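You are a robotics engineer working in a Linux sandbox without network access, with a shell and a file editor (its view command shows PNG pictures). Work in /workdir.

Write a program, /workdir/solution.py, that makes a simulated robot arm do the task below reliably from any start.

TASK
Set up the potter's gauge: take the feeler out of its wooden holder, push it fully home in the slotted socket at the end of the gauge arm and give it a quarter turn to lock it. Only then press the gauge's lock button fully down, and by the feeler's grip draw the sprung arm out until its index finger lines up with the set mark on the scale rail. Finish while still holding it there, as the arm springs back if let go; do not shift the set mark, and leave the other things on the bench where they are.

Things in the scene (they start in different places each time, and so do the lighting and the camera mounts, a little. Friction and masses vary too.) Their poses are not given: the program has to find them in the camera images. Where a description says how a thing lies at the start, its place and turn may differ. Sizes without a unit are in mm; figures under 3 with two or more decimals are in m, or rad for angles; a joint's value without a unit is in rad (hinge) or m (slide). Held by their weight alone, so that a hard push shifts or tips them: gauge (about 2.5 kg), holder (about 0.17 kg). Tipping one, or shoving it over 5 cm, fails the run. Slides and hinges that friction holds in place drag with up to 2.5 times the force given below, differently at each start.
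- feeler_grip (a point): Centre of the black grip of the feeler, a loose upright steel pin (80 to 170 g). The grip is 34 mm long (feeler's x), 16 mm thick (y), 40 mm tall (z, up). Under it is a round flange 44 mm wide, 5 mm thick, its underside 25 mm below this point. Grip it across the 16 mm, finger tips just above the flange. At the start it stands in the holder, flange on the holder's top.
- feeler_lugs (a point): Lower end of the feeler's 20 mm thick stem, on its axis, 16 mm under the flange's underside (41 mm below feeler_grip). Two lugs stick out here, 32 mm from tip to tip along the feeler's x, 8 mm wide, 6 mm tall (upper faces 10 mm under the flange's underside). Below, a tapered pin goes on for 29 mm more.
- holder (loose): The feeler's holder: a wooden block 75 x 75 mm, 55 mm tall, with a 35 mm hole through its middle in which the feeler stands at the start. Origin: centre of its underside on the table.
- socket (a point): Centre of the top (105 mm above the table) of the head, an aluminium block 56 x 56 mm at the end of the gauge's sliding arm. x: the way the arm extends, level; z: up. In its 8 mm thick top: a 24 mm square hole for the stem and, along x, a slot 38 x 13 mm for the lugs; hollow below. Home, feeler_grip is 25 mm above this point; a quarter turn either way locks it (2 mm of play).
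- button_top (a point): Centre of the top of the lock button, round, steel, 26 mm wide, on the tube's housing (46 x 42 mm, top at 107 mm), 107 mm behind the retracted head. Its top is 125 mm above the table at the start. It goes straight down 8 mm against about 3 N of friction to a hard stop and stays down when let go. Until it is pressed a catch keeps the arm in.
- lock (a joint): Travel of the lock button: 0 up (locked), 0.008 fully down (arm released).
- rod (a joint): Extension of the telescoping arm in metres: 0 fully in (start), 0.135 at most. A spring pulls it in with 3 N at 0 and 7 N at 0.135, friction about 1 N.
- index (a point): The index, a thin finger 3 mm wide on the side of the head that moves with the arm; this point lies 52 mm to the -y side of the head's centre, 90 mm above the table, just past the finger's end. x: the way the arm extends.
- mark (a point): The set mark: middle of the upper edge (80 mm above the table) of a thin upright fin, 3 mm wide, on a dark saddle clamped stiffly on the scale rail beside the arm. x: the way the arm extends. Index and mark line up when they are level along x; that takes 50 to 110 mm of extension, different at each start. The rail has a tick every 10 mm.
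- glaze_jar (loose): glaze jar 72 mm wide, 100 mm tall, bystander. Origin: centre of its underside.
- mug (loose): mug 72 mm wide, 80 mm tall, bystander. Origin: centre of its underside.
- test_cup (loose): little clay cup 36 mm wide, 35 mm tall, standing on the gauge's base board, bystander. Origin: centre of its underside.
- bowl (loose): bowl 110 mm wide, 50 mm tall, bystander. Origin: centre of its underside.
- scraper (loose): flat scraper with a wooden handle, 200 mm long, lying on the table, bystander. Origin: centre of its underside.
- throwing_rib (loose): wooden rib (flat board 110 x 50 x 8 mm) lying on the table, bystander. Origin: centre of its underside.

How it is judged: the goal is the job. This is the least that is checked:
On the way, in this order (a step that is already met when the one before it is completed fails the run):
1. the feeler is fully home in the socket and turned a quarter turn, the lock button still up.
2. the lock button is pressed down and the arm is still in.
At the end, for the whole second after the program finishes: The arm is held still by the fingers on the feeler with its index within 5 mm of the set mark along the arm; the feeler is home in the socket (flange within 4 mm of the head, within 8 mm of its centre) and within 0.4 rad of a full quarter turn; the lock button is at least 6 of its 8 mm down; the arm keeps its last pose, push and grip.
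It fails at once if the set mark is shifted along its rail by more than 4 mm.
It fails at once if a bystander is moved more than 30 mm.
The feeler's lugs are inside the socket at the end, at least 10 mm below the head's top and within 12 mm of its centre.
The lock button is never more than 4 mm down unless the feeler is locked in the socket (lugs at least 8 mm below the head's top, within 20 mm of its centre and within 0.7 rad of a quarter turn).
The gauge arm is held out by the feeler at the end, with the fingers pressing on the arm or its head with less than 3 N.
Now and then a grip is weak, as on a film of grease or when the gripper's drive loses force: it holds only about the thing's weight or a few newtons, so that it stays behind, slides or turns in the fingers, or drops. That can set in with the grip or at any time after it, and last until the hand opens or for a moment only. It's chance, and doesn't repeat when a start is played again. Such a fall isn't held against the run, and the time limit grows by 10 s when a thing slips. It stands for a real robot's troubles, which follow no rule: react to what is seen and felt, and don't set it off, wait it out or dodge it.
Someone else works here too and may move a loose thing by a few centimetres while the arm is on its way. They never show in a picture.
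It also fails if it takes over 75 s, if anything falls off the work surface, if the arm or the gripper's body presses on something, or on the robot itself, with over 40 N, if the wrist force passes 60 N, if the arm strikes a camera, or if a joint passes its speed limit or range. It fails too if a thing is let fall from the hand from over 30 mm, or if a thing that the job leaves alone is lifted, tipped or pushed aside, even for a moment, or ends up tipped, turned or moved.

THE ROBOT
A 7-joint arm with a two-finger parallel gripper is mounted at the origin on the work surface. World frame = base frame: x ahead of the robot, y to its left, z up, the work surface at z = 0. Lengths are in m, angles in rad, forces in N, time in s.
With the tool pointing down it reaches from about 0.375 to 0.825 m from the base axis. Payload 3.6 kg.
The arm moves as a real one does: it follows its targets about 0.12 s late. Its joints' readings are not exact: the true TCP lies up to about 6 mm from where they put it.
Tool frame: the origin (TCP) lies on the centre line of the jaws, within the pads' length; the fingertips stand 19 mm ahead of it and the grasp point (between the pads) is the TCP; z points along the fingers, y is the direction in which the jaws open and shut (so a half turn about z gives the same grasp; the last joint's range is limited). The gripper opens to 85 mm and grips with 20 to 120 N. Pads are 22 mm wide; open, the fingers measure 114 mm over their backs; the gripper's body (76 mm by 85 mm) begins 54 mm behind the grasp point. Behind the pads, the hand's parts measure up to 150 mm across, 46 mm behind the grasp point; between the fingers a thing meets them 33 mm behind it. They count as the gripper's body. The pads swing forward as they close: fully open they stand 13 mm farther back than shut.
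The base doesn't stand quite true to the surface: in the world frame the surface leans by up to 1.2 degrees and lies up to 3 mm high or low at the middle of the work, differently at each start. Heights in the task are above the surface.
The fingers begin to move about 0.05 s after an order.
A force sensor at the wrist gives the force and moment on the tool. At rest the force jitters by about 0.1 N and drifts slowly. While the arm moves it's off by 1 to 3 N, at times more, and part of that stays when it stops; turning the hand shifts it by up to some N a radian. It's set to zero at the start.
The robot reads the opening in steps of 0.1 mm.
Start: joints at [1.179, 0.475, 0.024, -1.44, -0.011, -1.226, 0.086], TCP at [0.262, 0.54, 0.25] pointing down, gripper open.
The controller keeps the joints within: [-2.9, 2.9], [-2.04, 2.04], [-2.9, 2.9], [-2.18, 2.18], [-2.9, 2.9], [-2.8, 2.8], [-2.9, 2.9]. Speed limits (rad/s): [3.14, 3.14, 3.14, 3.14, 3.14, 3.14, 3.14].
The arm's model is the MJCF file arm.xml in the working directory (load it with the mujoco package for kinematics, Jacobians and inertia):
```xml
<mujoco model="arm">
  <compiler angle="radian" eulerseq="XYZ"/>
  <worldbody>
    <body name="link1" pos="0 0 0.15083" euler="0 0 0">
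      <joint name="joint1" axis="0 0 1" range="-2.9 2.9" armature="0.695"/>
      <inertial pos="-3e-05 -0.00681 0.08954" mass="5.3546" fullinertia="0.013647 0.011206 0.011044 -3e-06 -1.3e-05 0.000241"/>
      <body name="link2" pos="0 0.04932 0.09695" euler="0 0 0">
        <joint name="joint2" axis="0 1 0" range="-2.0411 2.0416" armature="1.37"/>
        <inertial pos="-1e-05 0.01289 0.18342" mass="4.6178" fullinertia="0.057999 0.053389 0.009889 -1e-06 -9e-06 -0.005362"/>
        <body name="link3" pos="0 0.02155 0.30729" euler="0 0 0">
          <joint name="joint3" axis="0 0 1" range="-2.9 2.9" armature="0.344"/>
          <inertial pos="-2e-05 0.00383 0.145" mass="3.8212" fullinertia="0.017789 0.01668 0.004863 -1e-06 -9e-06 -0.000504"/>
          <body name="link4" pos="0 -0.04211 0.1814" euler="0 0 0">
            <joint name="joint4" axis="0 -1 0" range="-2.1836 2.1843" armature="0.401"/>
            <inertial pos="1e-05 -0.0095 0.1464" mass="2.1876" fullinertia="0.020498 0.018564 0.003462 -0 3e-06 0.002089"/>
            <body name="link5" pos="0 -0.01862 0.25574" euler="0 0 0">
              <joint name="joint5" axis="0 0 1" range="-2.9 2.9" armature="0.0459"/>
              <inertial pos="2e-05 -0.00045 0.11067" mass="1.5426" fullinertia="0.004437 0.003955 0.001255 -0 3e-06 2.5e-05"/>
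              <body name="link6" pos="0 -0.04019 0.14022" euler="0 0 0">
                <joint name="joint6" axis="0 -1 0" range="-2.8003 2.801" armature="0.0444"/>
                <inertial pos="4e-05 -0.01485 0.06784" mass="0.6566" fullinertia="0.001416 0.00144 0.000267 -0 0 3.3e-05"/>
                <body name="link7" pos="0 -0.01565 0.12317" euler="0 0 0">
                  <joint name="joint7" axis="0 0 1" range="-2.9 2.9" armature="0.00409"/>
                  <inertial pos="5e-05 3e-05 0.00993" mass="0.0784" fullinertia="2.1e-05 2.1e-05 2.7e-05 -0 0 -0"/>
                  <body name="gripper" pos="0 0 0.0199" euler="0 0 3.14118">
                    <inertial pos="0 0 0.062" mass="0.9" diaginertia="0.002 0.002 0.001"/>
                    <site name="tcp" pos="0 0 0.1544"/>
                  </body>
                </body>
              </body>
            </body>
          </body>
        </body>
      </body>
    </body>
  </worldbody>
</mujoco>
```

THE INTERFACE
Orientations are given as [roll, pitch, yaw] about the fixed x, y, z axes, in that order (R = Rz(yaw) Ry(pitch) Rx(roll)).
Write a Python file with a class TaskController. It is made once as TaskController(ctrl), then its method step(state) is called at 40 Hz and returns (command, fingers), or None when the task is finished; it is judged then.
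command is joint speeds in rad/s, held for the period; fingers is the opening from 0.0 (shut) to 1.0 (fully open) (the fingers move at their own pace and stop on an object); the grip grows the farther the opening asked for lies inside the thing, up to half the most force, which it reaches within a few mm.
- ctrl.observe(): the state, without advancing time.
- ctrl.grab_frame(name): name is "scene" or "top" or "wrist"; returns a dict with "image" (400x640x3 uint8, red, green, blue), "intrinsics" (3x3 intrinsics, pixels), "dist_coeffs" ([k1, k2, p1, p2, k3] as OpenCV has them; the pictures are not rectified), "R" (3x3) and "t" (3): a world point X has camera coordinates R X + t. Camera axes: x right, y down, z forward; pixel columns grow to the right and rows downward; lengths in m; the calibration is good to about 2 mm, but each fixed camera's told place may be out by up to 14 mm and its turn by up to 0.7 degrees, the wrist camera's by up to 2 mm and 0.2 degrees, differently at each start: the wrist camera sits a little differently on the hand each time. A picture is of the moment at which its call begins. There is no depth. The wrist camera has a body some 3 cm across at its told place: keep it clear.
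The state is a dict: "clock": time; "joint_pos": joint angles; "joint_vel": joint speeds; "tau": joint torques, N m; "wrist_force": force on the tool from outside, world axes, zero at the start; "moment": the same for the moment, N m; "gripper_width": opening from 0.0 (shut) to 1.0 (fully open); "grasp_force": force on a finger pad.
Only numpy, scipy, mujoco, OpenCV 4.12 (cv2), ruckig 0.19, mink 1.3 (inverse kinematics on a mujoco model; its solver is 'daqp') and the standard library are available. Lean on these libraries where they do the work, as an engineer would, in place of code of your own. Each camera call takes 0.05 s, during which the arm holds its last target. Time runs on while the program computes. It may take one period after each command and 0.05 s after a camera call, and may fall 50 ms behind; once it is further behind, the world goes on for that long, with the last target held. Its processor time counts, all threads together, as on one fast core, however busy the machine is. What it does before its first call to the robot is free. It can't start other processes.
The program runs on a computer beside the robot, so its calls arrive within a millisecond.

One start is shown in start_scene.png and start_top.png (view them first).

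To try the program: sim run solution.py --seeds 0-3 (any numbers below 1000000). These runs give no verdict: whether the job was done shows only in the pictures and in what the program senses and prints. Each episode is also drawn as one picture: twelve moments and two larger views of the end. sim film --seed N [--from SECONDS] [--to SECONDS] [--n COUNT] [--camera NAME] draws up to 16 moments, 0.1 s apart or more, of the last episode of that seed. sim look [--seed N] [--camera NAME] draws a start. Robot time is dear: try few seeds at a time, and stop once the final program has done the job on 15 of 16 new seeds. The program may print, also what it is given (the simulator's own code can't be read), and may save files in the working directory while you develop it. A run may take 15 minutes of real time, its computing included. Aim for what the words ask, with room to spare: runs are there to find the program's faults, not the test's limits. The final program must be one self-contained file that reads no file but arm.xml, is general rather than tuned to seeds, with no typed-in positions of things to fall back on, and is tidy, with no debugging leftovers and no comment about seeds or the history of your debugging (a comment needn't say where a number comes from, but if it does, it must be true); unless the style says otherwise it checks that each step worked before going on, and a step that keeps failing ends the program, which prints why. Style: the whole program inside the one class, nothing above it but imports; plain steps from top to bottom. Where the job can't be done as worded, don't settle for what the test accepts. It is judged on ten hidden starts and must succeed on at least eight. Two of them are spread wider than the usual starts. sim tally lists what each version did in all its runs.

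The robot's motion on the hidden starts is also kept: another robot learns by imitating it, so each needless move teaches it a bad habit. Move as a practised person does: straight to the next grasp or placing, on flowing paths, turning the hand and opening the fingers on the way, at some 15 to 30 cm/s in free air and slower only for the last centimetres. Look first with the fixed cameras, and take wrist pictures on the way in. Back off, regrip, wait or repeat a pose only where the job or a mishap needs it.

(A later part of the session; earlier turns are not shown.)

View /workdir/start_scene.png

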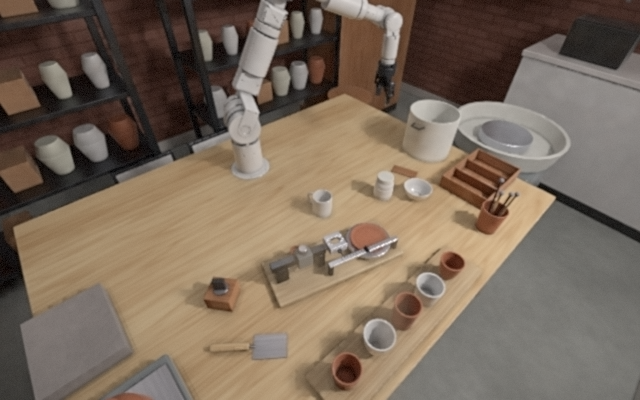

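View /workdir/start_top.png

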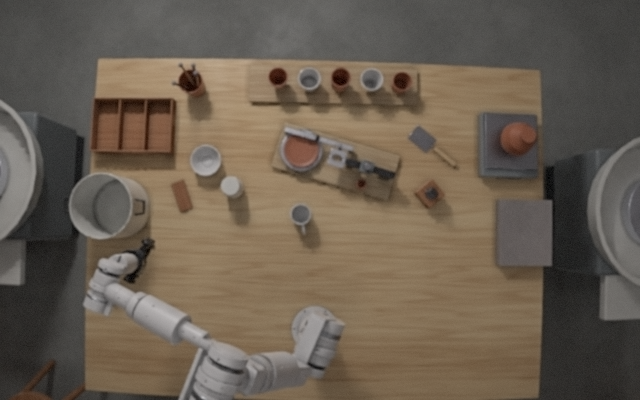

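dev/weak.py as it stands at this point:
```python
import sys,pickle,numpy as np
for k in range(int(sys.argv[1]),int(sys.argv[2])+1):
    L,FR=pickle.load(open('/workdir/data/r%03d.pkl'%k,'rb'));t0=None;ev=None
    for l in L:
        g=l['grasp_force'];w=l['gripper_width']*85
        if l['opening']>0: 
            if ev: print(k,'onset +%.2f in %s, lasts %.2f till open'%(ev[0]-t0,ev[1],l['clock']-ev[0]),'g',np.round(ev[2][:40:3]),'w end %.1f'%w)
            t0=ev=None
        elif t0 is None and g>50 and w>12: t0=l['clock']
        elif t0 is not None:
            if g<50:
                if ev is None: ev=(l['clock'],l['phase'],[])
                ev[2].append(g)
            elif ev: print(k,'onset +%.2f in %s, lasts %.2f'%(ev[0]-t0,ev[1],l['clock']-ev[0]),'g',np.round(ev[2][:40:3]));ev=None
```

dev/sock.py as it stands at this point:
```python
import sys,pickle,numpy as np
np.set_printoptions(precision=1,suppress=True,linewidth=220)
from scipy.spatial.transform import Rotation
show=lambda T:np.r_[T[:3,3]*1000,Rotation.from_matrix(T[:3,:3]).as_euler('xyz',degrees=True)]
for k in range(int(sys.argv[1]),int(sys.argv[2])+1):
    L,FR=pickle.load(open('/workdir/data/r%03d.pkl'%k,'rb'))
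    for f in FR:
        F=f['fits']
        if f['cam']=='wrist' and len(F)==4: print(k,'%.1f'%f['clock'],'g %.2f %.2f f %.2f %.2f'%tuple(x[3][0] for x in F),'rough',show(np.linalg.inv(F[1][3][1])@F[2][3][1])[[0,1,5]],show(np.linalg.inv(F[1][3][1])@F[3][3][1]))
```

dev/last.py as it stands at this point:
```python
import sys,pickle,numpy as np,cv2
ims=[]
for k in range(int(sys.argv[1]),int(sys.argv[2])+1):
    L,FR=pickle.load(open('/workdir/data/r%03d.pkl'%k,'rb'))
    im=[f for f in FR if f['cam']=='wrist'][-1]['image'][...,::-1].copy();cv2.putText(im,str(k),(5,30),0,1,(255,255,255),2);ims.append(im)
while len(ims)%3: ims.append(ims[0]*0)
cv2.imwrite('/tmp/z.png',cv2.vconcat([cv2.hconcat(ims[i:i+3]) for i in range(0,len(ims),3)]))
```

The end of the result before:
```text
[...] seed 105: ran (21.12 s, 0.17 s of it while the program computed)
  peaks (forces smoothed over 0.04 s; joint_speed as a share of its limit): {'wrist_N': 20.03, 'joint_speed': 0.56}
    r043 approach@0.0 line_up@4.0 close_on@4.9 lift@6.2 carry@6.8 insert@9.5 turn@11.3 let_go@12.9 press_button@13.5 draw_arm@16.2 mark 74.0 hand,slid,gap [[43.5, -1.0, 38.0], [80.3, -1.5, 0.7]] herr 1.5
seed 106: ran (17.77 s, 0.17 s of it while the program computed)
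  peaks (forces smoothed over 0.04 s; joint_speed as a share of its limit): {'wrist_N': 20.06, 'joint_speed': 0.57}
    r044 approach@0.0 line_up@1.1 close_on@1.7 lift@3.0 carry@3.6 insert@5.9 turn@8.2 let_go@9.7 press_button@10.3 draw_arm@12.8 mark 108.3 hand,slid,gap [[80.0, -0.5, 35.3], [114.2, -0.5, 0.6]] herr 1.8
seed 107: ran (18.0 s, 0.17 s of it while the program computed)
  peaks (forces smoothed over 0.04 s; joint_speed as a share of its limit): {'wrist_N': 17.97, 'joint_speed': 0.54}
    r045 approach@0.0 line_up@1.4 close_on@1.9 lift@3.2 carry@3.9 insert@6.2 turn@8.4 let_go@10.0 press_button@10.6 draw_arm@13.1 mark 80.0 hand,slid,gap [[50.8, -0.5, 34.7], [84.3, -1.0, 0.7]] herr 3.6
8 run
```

```bash
cd /workdir; python dev/weak.py 38 45; python dev/show.py 41 8.0 10.4 3; python dev/show.py 41 | cut -c1-90; python dev/sock.py 38 45; python dev/show.py 38 | tail -18| cut -c1-90;  python dev/show.py 41 >/dev/null; cp /tmp/z.png /tmp/z1.png; python dev/last.py 38 45
```

View /tmp/z1.png

View /tmp/z.png

```text
42 onset +3.65 in insert/touch, lasts 0.10 g [31.  8.]
44 onset +0.25 in draw_arm/pull, lasts 0.62 g [43.  5.  3.  6.  3.  3.  3.  3. 39.]
8.01 carry/hold_until [534.8  14.7 229.2] e [-1.1 28.2 -2.6] yaw 0.96 F [ 0.3  2.9 -1.3] Mz -0.01 w 15.2 g 59 cpu 0
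8.08 carry/hold_until [533.8  25.4 228.7] e [ 0.  35.7 -4.2] yaw 0.99 F [-0.1 -0.8 -2.5] Mz -0.01 w 15.2 g 59 cpu 0
8.16 carry/hold_until [533.2  42.2 228.5] e [ 0.8 34.4 -4.2] yaw 1.03 F [-0.6 -0.7 -0.9] Mz -0.00 w 15.2 g 59 cpu 0
8.23 carry/hold_until [532.   63.4 226.4] e [ 2.2 26.  -2.1] yaw 1.09 F [ 0.6 -0.2 -2. ] Mz 0.01 w 15.2 g 59 cpu 0
8.31 carry/hold_until [531.4  80.8 225.7] e [ 3.  18.5 -2.1] yaw 1.14 F [-0.3  2.1 -1.3] Mz -0.00 w 15.2 g 59 cpu 1
8.38 carry/hold_until [532.   92.6 225.3] e [ 2.6 13.8 -5.8] yaw 1.18 F [-0.1 -0.5 -1.4] Mz -0.01 w 15.2 g 59 cpu 1
8.46 carry/hold_until [532.6 101.6 223.4] e [ 2.2  9.1 -9.9] yaw 1.22 F [ 0.8  0.  -2.1] Mz 0.00 w 15.2 g 59 cpu 1
8.53 carry/hold_until [532.9 108.  219. ] e [  2.1   4.4 -11.5] yaw 1.26 F [ 0.4  1.1 -1.6] Mz 0.00 w 15.2 g 59 cpu 0
8.61 carry/hold_until [534.8 111.8 214.1] e [  0.2   0.8 -12.6] yaw 1.28 F [-0.4  1.7 -2.3] Mz 0.00 w 15.2 g 59 cpu 0
8.73 insert/touch   [537.1 113.  203.7] e [-2.1 -0.6 -8. ] yaw 1.29 F [ 0.2 -0.4 -0.7] Mz 0.00 w 15.2 g 59 cpu 0
8.81 insert/touch   [536.2 112.9 199.2] e [-1.4 -1.3 -6.6] yaw 1.29 F [ 0.1 -1.  -0.5] Mz 0.00 w 15.2 g 59 cpu 0
8.88 insert/touch   [535.7 112.6 194.6] e [-1.1 -2.1 -2.9] yaw 1.29 F [-0.4 -0.6 -0.7] Mz 0.00 w 15.2 g 59 cpu 0
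8.96 insert/touch   [535.5 110.7 191.9] e [-1.  -0.4 -2.3] yaw 1.29 F [-0.1 -0.2  0.1] Mz 0.00 w 15.2 g 59 cpu 0
9.03 insert/touch   [535.5 109.5 190.2] e [-1.   0.9 -3.6] yaw 1.28 F [ 0.1 -0.7  0.7] Mz 0.01 w 15.2 g 59 cpu 0
9.11 insert/touch   [535.5 109.  187.8] e [-1.   1.4 -4.2] yaw 1.28 F [-0.7 -0.8  0.1] Mz 0.00 w 15.2 g 59 cpu 0
9.18 insert/touch   [535.4 108.6 185. ] e [-0.9  1.7 -4.4] yaw 1.28 F [-0.3 -0.3 -0.5] Mz -0.00 w 15.2 g 59 cpu 0
9.26 insert/touch   [535.3 108.6 182.2] e [-0.8  1.8 -4.5] yaw 1.28 F [ 0.1 -0.3 -0.1] Mz 0.01 w 15.2 g 59 cpu 0
9.33 insert/touch   [535.1 108.8 179.3] e [-0.6  1.6 -4.7] yaw 1.28 F [ 0.3 -1.1 -1.1] Mz 0.01 w 15.2 g 59 cpu 0
9.41 insert/touch   [535.  109.2 176.5] e [-0.5  1.2 -4.8] yaw 1.29 F [ 0.1 -0.4 -0.3] Mz 0.00 w 15.2 g 59 cpu 0
9.48 insert/touch   [534.9 109.5 173.6] e [-0.4  0.9 -4.9] yaw 1.29 F [ 0.2 -0.4  0.2] Mz 0.01 w 15.2 g 59 cpu 0
9.56 insert/touch   [534.8 109.7 170.7] e [-0.3  0.6 -5.1] yaw 1.29 F [ 0.2 -0.6 -0.7] Mz 0.01 w 15.2 g 59 cpu 0
9.63 insert/touch   [534.7 109.9 167.8] e [-0.2  0.5 -5.2] yaw 1.29 F [ 0.  -0.4 -0.2] Mz 0.00 w 15.2 g 59 cpu 0
9.71 insert/touch   [534.7 110.  164.9] e [-0.1  0.4 -5.3] yaw 1.29 F [ 0.1 -0.7 -0.4] Mz 0.00 w 15.2 g 59 cpu 1
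9.78 insert/touch   [534.6 110.1 162. ] e [-0.1  0.3 -5.3] yaw 1.29 F [-0.2 -0.2 -0.6] Mz 0.01 w 15.2 g 59 cpu 0
9.86 insert/touch   [534.6 110.1 159. ] e [-0.1  0.3 -5.4] yaw 1.29 F [-0.2 -0.8 -0.4] Mz 0.00 w 15.2 g 59 cpu 0
9.93 insert/touch   [534.6 110.1 156.1] e [-0.1  0.3 -5.4] yaw 1.29 F [-0.3 -0.1 -0. ] Mz -0.00 w 15.2 g 59 cpu 0
10.01 insert/touch   [534.6 110.1 153.1] e [-0.1  0.3 -5.4] yaw 1.29 F [-0.2 -0.5 -0.1] Mz 0.01 w 15.2 g 59 cpu 0
10.08 insert/touch   [534.6 110.2 150.1] e [-0.   0.2 -5.5] yaw 1.29 F [-0.6  0.2 -0. ] Mz -0.00 w 15.2 g 59 cpu 0
10.16 let_go         [534.9 110.3 148.9] e [-0.3  0.  -6.6] yaw 1.28 F [-3.8  1.5 20.1] Mz -0.07 w 15.2 g 63 cpu 0
10.23 let_go         [536.4 110.7 145.9] e [-1.7 -0.4 -2.3] yaw 1.28 F [1.1 0.3 0.9] Mz 0.00 w 21.0 g 0 cpu 0
10.31 let_go         [534.6 109.8 143.5] e [0.1 0.4 5. ] yaw 1.29 F [-0.3 -0.1  0.2] Mz -0.00 w 32.1 g 0 cpu 0
10.38 let_go         [534.2 109.7 143.5] e [ 0.6  0.6 14.1] yaw 1.29 F [-0.  -0.1  1.7] Mz -0.00 w 43.2 g 0 cpu 0
0.00 top [ 258.6  539.7  248.8 -179.9    0.2   64.4]
      search 9 0.72 [527.5  82.7 105.    0.    0.   72. ] in hand 
      search 9 0.81 [523.9  87.8 105.    0.    0.   73.5] in hand 
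      search 3 0.78 [ 560. -392.   80.    0.    0.    0.] in hand 
      search 3 0.75 [ 560. -398.   80.    0.    0.    0.] in hand 
3.68 wrist [ 522.8 -252.7  183.8 -180.     0.    -1.3]
      search 3 0.85 [ 565.7 -382.5   80.     0.     0.   174. ] in hand 
      fit 2 0.57 [ 566.7 -381.8   78.1   -0.1   -1.5  175.7] in hand [  46.8 -128.1 -105.6
4.23 wrist [ 550.7 -370.5  155.4  180.     0.    -4. ]
      search 3 0.83 [ 566.7 -381.8   78.1    0.     0.   175.7] in hand 
      fit 2 0.66 [ 569.  -382.5   81.4    1.4    0.1  -13.5] in hand [ 19.  -10.7 -73.9   
7.86 wrist [ 537.4  -21.8  229.2 -180.     0.    49.4]
      search 9 0.54 [531.9 110.5 105.    0.    0.   76.5] in hand 
      fit 9 0.60 [533.9 112.9 100.3   0.6  -0.   74. ] in hand 
8.66 wrist [ 536.7  112.8  210.3 -179.8   -0.2   73.6]
      search 9 0.58 [534.  108.4 100.3   0.6  -0.   74. ] in hand 
      fit 9 0.90 [534.4 110.1  97.3   0.1   0.6  73.8] in hand 
10.61 wrist [ 533.9  109.6  167.6 -179.7    0.8   73.8]
      search 9 0.56 [532.9 108.5  97.3   0.1   0.6  73.8] in hand 
      fit 9 0.64 [534.1 110.2 101.1  -0.    0.9  73.8] in hand 
      search 3 0.75 [529.2 107.8 126.1   0.6   0.6 118.8] in hand 
      fit 2 0.27 [527.7 107.3 121.5  -0.5  -0.7 -71. ] in hand [  -3.3    5.1  -46.2    0.
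11.46 wrist [529.4 108.1 235.6 180.   -0.1  73.9]
      search 9 0.65 [532.6 108.5 101.1  -0.    0.9  73.8] in hand 
      fit 9 0.73 [534.  109.9  99.6   0.2   0.8  73.7] in hand 
      search 3 0.68 [531.5 108.3 124.6   0.2   0.8  73.7] in hand 
      fit 2 0.62 [536.1 113.6 134.4   1.2   0.7  80.8] in hand [   7.    -4.8 -101.3    1.
12.18 wrist [536.7 113.8 224.5 179.9  -0.1  80.7]
      search 9 0.64 [532.5 108.3  99.6   0.2   0.8  73.7] in hand 
      fit 9 0.72 [533.8 110.2  98.    0.2   0.9  73.7] in hand 
      search 3 0.69 [531.4 108.7 123.    0.2   0.9  73.7] in hand 
      fit 2 0.60 [536.  114.  131.8   0.6   0.9  80.2] in hand [  0.    0.9 -92.7   0.7   
15.81 wrist [535.2 118.1 166.5 179.2   0.2 -15.8]
      search 9 0.83 [533.2 111.5  97.9   0.2   0.9  73.7] in hand 
      fit 9 0.75 [534.  110.3 101.9   0.2   0.3  73.7] in hand 
      search 3 0.67 [534.7 112.3 126.9   0.3  -0.2 163.7] in hand 
      fit 2 0.65 [535.1 111.7 129.5   0.2  -0.6 164. ] in hand [  1.8  -5.7 -37.1  -0.5  -
19.18 wrist [526.4  89.4 188.3 179.9   0.  -15.8]
      search 9 0.85 [535.  111.7 101.9   0.2   0.3  73.7] in hand 
      fit 9 0.70 [533.9 111.5  99.7   0.1   0.   73.7] in hand 
21.46 wrist [557.4 185.6 129.  179.7  -0.  -16.6]
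22.21 wrist [567.4 220.1 128.7 179.9   0.1 -16.4]
38 10.4 g 0.77 0.78 f 0.68 0.85 rough [ 0.  2. 90.] [-2.2 -0.7 29.3 -0.  -0.  90.6]
39 10.6 g 0.77 0.70 f 0.67 0.73 rough [ 0.  0. 90.] [ 0.9  1.6 25.2 -0.2  0.8 89.9]
40 10.9 g 0.83 0.72 f 0.71 0.85 rough [ 2.  2. 90.] [ 1.4 -0.4 28.2 -0.   0.1 89.9]
41 10.6 g 0.56 0.64 f 0.75 0.27 rough [-4.  4. 45.] [  -4.9    5.3   20.4   -0.    -0.  -144.8]
41 11.5 g 0.65 0.73 f 0.68 0.62 rough [-2.6  2.  -0. ] [ 3.7 -0.9 34.9  1.  -0.   7. ]
41 12.2 g 0.64 0.72 f 0.69 0.60 rough [-2.6  2.   0. ] [ 3.7 -0.8 33.9  0.2  0.   6.6]
41 15.8 g 0.83 0.75 f 0.67 0.65 rough [ 2.  0. 90.] [ 1.6 -0.6 27.6 -0.  -0.4 90.4]
42 9.8 g 0.82 0.73 f 0.68 0.76 rough [ 0. -0. 90.] [-1.1 -0.6 29.3 -0.  -0.4 90.5]
43 13.5 g 0.81 0.77 f 0.70 0.85 rough [ 0.  0. 90.] [-1.  -0.9 28.6 -0.   0.1 90.5]
44 10.3 g 0.83 0.74 f 0.69 0.61 rough [-0.  0. 90.] [-2.1 -1.2 28.9 -0.1 -0.1 89.9]
45 10.6 g 0.79 0.76 f 0.65 0.80 rough [-0.  2. 90.] [-0.7  1.1 26.1 -0.8 -0.  90.4]
      search 3 0.87 [538.6 245.2  77.    0.    0.  156.6] in hand 
      fit 2 0.94 [538.2 244.6  76.1  -0.1  -0.8 156.8] in hand [ 13.8 -12.  -90.8  -0.   -
5.21 wrist [ 532.9   57.7  229.7 -180.    -0.   -67.5]
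      search 9 0.59 [511.7 -66.7 105.    0.    0.   83. ] in hand 
      fit 9 0.97 [507.3 -67.3  96.9  -0.   -0.3  82.6] in hand 
6.01 wrist [ 507.3  -68.8  207.6 -179.8    0.4  -97.3]
      search 9 0.49 [505.9 -65.4  96.9  -0.   -0.3  82.6] in hand 
      fit 9 0.91 [506.8 -65.9  96.2   0.3  -1.1  82.4] in hand 
10.43 wrist [ 507.6  -66.4  165.7 -178.9    0.2   -7.6]
      search 9 0.77 [508.9 -65.2  96.2   0.3  -1.1  82.4] in hand 
      fit 9 0.78 [508.9 -64.5  96.7  -0.2  -0.5  82.6] in hand 
      search 3 0.68 [506.8 -64.4 121.7  -0.5   0.2 172.5] in hand 
      fit 2 0.85 [509.2 -67.  126.   -0.5   0.2 173.1] in hand [   1.9   -1.2  -39.7    0.
13.68 wrist [ 508.3  -89.   182.5 -179.4   -0.5   -7. ]
      search 9 0.78 [509.7 -62.9  96.7  -0.2  -0.5  82.6] in hand 
      fit 9 0.80 [509.  -64.   96.   -0.2  -0.5  82.5] in hand 
15.78 wrist [ 518.5   -0.1  129.9 -179.7   -0.5   -7.6]
16.46 wrist [ 522.6   30.3  130.1 -179.6   -0.2   -7.6]
```

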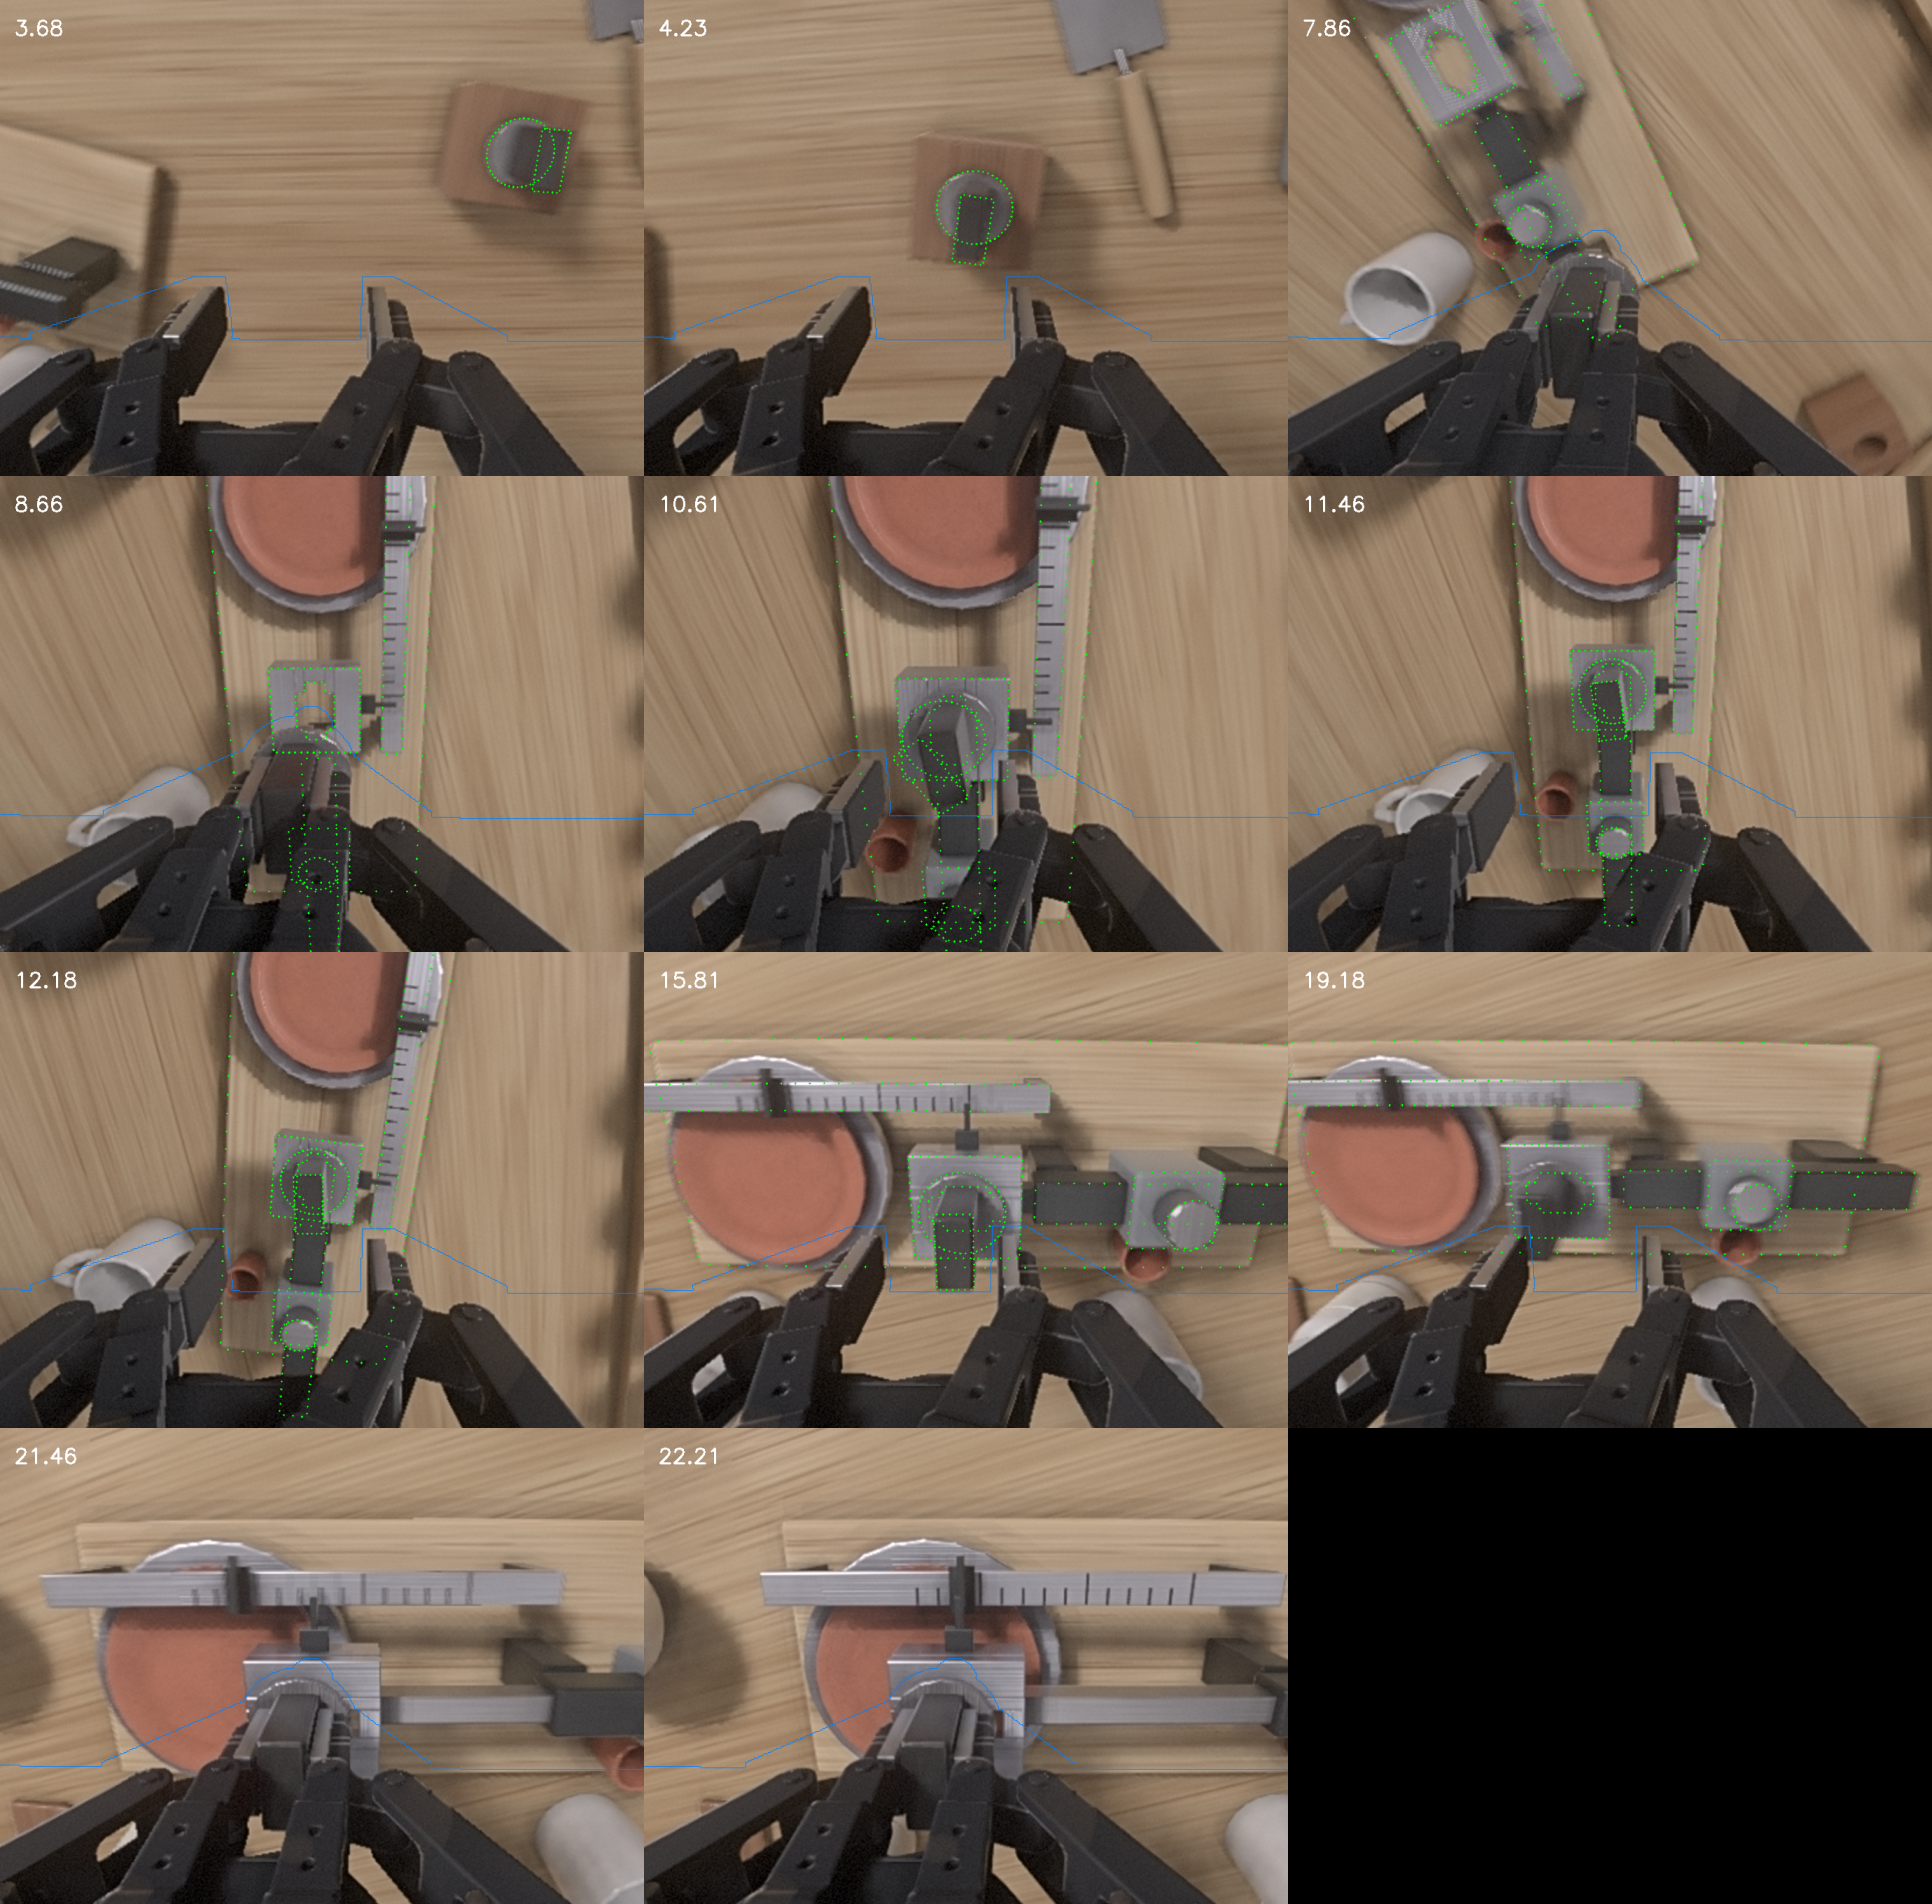

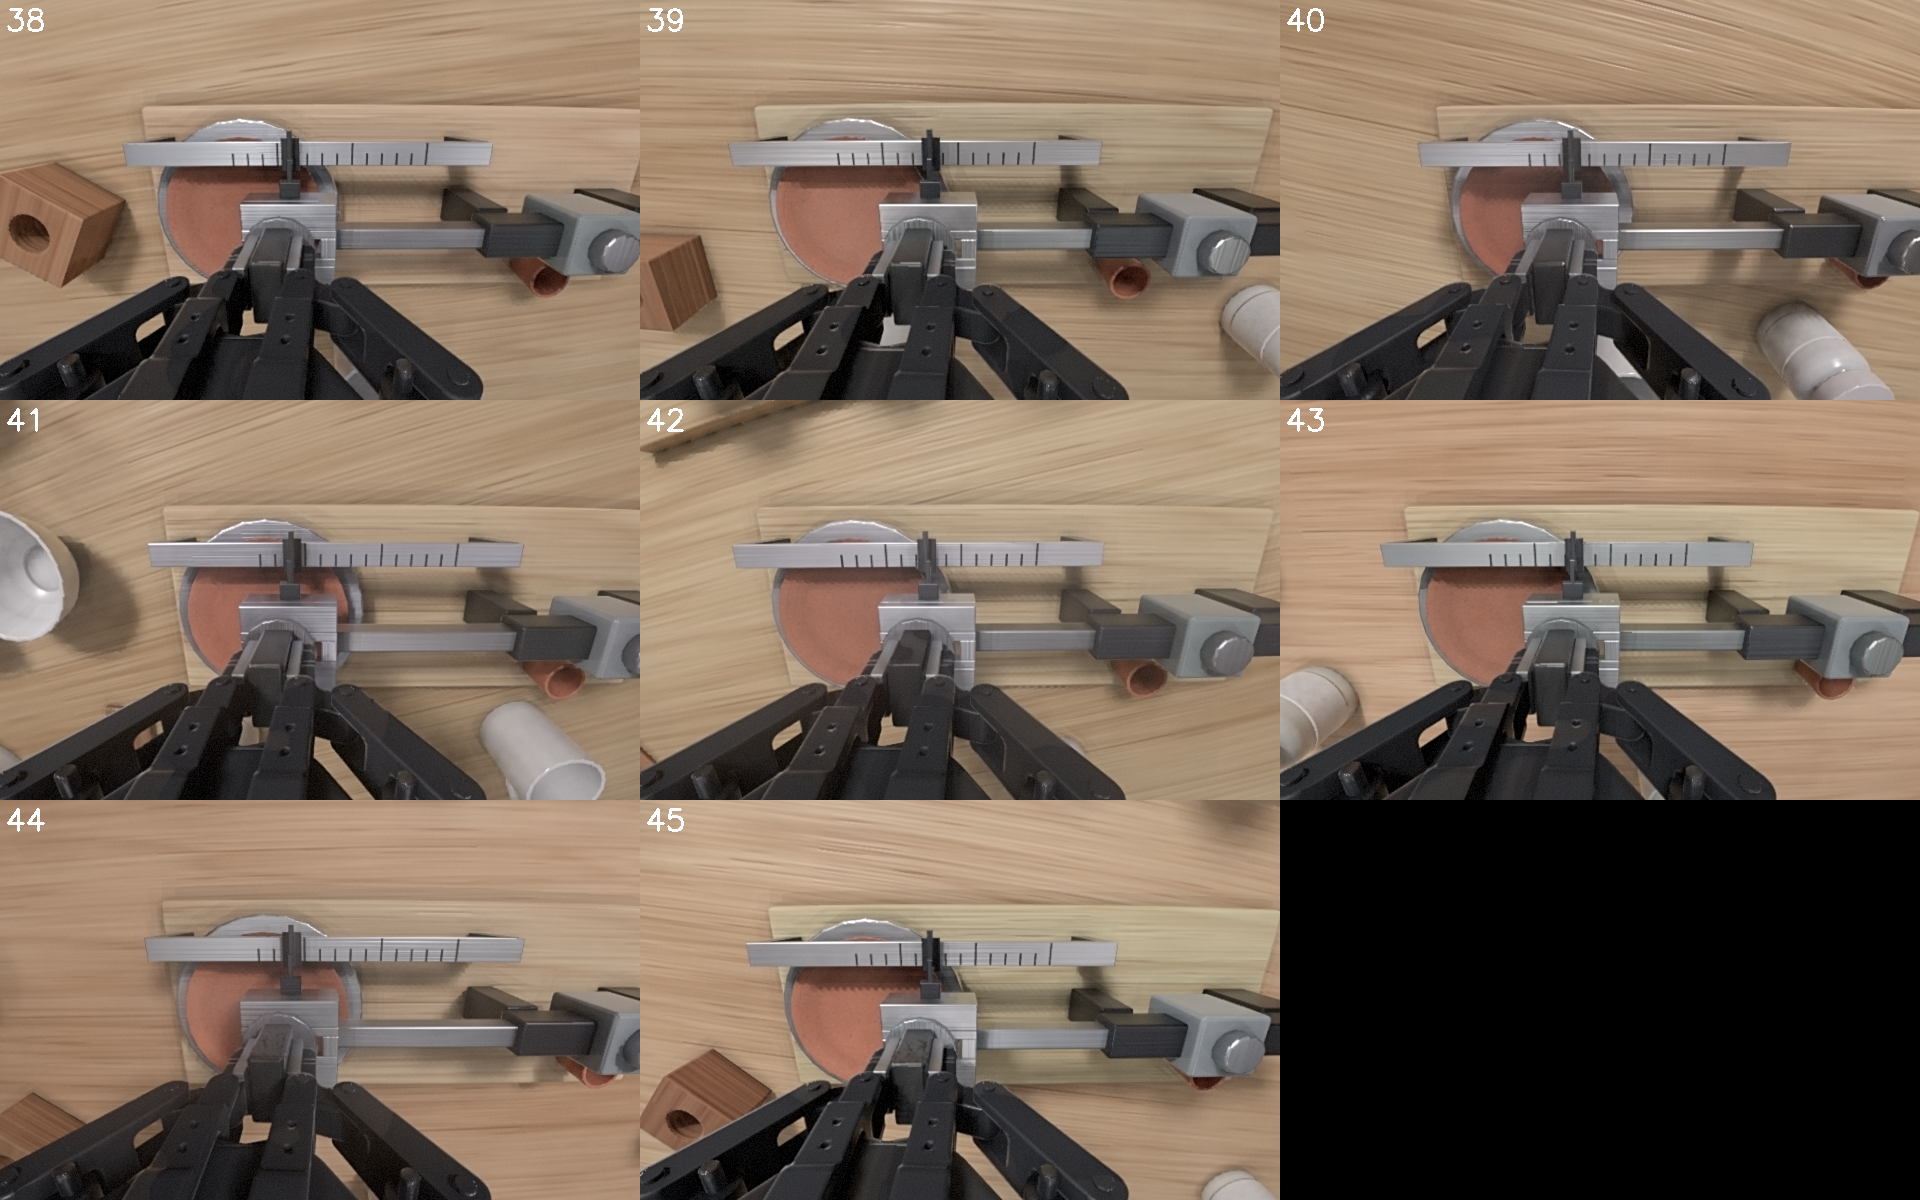

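```bash
cd /workdir; python - <<'E'
import pickle,numpy as np
for k in range(33,46):
    L,FR=pickle.load(open('/workdir/data/r%03d.pkl'%k,'rb'))
    l=[l for l in L if l['phase'].startswith('lift')][0];f=[f for f in FR if f['clock']<l['clock']][-1];T=f['fits'][-1][3][1]
    i=[j for j,x in enumerate(L) if x['clock']>=f['clock']][0]
    v=(L[i]['hand']-L[i-1]['hand'])[:3,3]/.025
    print(k,np.round((np.linalg.inv(l['hand'])@T)[:3,3]*1000,1),'match %.2f'%f['fits'][-1][3][0],np.round(v,2))
E
python dev/show.py 44 14.8 16.5 2
```

```text
33 [-0.2  0.1  4.2] match 0.93 [ 0.01 -0.09 -0.08]
34 [-0.9  0.5  4. ] match 0.81 [-0.   -0.19 -0.09]
35 [-0.9  0.5  3.6] match 0.95 [ 0.05 -0.05 -0.1 ]
36 [ 1.  -1.4  3.9] match 0.95 [ 0.06 -0.12 -0.1 ]
37 [-0.9 -0.   4.1] match 0.92 [ 0.12 -0.08 -0.1 ]
38 [-1.1 -0.2  4.3] match 0.94 [ 0.06 -0.14 -0.1 ]
39 [0.1 0.6 4.1] match 0.97 [ 0.1  -0.09 -0.11]
40 [-0.5 -0.2  4.5] match 0.90 [ 0.05 -0.05 -0.1 ]
41 [-1.4  1.1  3. ] match 0.66 [ 0.04 -0.19 -0.1 ]
42 [-0.5 -0.8  4.2] match 0.94 [ 0.14 -0.15 -0.11]
43 [0.1 0.1 4.1] match 0.99 [-0.04 -0.11  0.  ]
44 [0.  0.2 3.9] match 0.85 [ 0.13 -0.09 -0.09]
45 [0.1 1.4 4.1] match 0.93 [ 0.08 -0.06 -0.12]
14.80 draw_arm/pull  [630.7 -24.6 133.4] e [-0.4  0.2  0.1] yaw -0.03 F [ 1.  -0.7  3.9] Mz 0.07 w 15.3 g 59 cpu 0
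14.85 draw_arm/pull  [630.7 -24.7 133.4] e [-0.5  0.8  0.1] yaw -0.03 F [ 1.  -0.9  3.7] Mz 0.07 w 15.3 g 59 cpu 0
14.90 draw_arm/pull  [630.7 -24.6 133.4] e [-0.4  2.4  0.2] yaw -0.03 F [ 1.  -0.8  3.9] Mz 0.07 w 15.3 g 59 cpu 0
14.95 draw_arm/pull  [630.7 -24.6 133.4] e [-0.3  5.2  0.3] yaw -0.03 F [ 0.7 -0.8  3.5] Mz 0.05 w 15.3 g 60 cpu 1
15.00 draw_arm/pull  [630.7 -24.5 133.3] e [-0.2  9.   0.4] yaw -0.03 F [ 0.7 -1.9  1.8] Mz 0.07 w 15.7 g 18 cpu 0
15.05 draw_arm/pull  [630.6 -24.3 133.1] e [ 0.1 13.6  0.7] yaw -0.03 F [ 0.9 -1.3  0.2] Mz 0.07 w 15.9 g 5 cpu 0
15.10 draw_arm/pull  [630.5 -24.  133.1] e [ 0.3 18.2  0.8] yaw -0.04 F [ 0.4 -2.1 -0.4] Mz 0.05 w 15.9 g 3 cpu 0
15.15 draw_arm/pull  [630.2 -21.4 133.4] e [ 0.9 20.7  0.6] yaw -0.04 F [ 0.1 -2.4 -0. ] Mz 0.05 w 15.9 g 3 cpu 0
15.20 draw_arm/pull  [630.  -17.  133.4] e [ 1.2 21.3  0.6] yaw -0.04 F [ 0.3 -4.8 -0.1] Mz 0.03 w 16.2 g 6 cpu 0
15.25 draw_arm/pull  [629.9 -12.1 133.7] e [ 1.4 21.4  0.3] yaw -0.04 F [ 0.6 -6.5  0.8] Mz 0.03 w 17.0 g 4 cpu 0
15.30 draw_arm/pull  [629.9  -6.3 133.5] e [ 1.6 20.5  0.2] yaw -0.04 F [ 0.4 -5.7  0.8] Mz 0.02 w 17.1 g 3 cpu 0
15.35 draw_arm/pull  [630.   -0.4 133.6] e [ 1.6 19.6 -0.1] yaw -0.04 F [ 1.3 -5.6  1. ] Mz 0.02 w 17.3 g 3 cpu 0
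15.40 draw_arm/pull  [629.9   5.3 133.5] e [ 1.8 18.9 -0.4] yaw -0.04 F [ 0.8 -6.7  0.1] Mz 0.02 w 17.4 g 3 cpu 0
15.45 draw_arm/pull  [629.9  10.9 133.5] e [ 2.  18.4 -0.6] yaw -0.04 F [ 0.2 -6.7  0. ] Mz 0.03 w 17.5 g 3 cpu 0
15.50 draw_arm/pull  [629.7  16.3 133.1] e [ 2.3 17.9 -0.6] yaw -0.04 F [ 0.5 -7.1 -0. ] Mz 0.02 w 17.7 g 3 cpu 1
15.55 draw_arm/pull  [629.5  21.7 132.7] e [ 2.6 17.6 -0.3] yaw -0.03 F [ 0.3 -7.   0.6] Mz 0.03 w 17.9 g 3 cpu 0
15.60 draw_arm/pull  [629.5  27.  131.9] e [ 2.8 17.2  0.1] yaw -0.03 F [ 1.5 -9.3 -0.2] Mz 0.03 w 15.3 g 62 cpu 0
15.65 draw_arm/pull  [629.6  32.4 131.8] e [ 2.8 16.9 -0. ] yaw -0.03 F [ 1.7 -7.7 -0. ] Mz 0.03 w 15.3 g 62 cpu 0
15.70 draw_arm/pull  [629.9  37.5 131.7] e [ 2.7 16.8 -0.2] yaw -0.03 F [-0.5 -7.7  3. ] Mz 0.04 w 15.3 g 63 cpu 0
15.75 draw_arm/pull  [630.2  42.7 131.7] e [ 2.5 16.6 -0.3] yaw -0.03 F [-3.7 -7.6  6.3] Mz 0.06 w 15.3 g 63 cpu 0
15.80 draw_arm/pull  [630.4  47.8 131.8] e [ 2.4 16.5 -0.4] yaw -0.03 F [-3.9 -7.4  7.7] Mz 0.07 w 15.3 g 63 cpu 0
15.85 draw_arm/pull  [630.6  52.9 131.8] e [ 2.3 16.3 -0.5] yaw -0.03 F [-4.9 -8.1  9. ] Mz 0.08 w 15.3 g 64 cpu 0
15.95 draw_arm/pull  [631.   63.1 131.8] e [ 1.9 11.2 -0.4] yaw -0.03 F [-5.6 -7.5  9.9] Mz 0.07 w 15.3 g 64 cpu 0
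16.00 draw_arm/pull  [631.1  66.7 131.9] e [ 1.8 12.5 -0.5] yaw -0.03 F [-6.  -7.1 10.3] Mz 0.08 w 15.3 g 64 cpu 1
16.05 draw_arm/pull  [631.2  69.9 131.9] e [ 1.8 13.7 -0.5] yaw -0.03 F [-5.9 -8.8 10.9] Mz 0.09 w 15.3 g 64 cpu 0
16.10 draw_arm/pull  [631.3  74.2 132. ] e [ 1.7 12.9 -0.6] yaw -0.03 F [-5.7 -8.9 10.5] Mz 0.09 w 15.3 g 64 cpu 0
16.15 draw_arm/pull  [631.4  78.6 132. ] e [ 1.6 10.8 -0.6] yaw -0.03 F [-5.  -9.  10.7] Mz 0.09 w 15.3 g 64 cpu 0
16.20 draw_arm/pull  [631.5  82.6 132.1] e [ 1.6  7.9 -0.7] yaw -0.03 F [-4.8 -8.7 10.6] Mz 0.08 w 15.3 g 64 cpu 0
16.25 draw_arm/pull  [631.6  85.7 132.1] e [ 1.5  5.  -0.7] yaw -0.03 F [-5.4 -7.8 10.9] Mz 0.08 w 15.3 g 64 cpu 0
16.30 draw_arm/pull  [631.7  87.8 132.1] e [ 1.4  3.  -0.7] yaw -0.03 F [-5.7 -7.7 10.8] Mz 0.08 w 15.3 g 64 cpu 0
16.35 draw_arm/pull  [631.7  89.  132.1] e [ 1.2  1.8 -0.7] yaw -0.03 F [-6.  -8.1 11.5] Mz 0.10 w 15.3 g 64 cpu 1
16.40 draw_arm/pull  [631.7  89.6 132.1] e [ 1.1  1.2 -0.7] yaw -0.03 F [-6.3 -7.9 12.6] Mz 0.11 w 15.3 g 64 cpu 0
```

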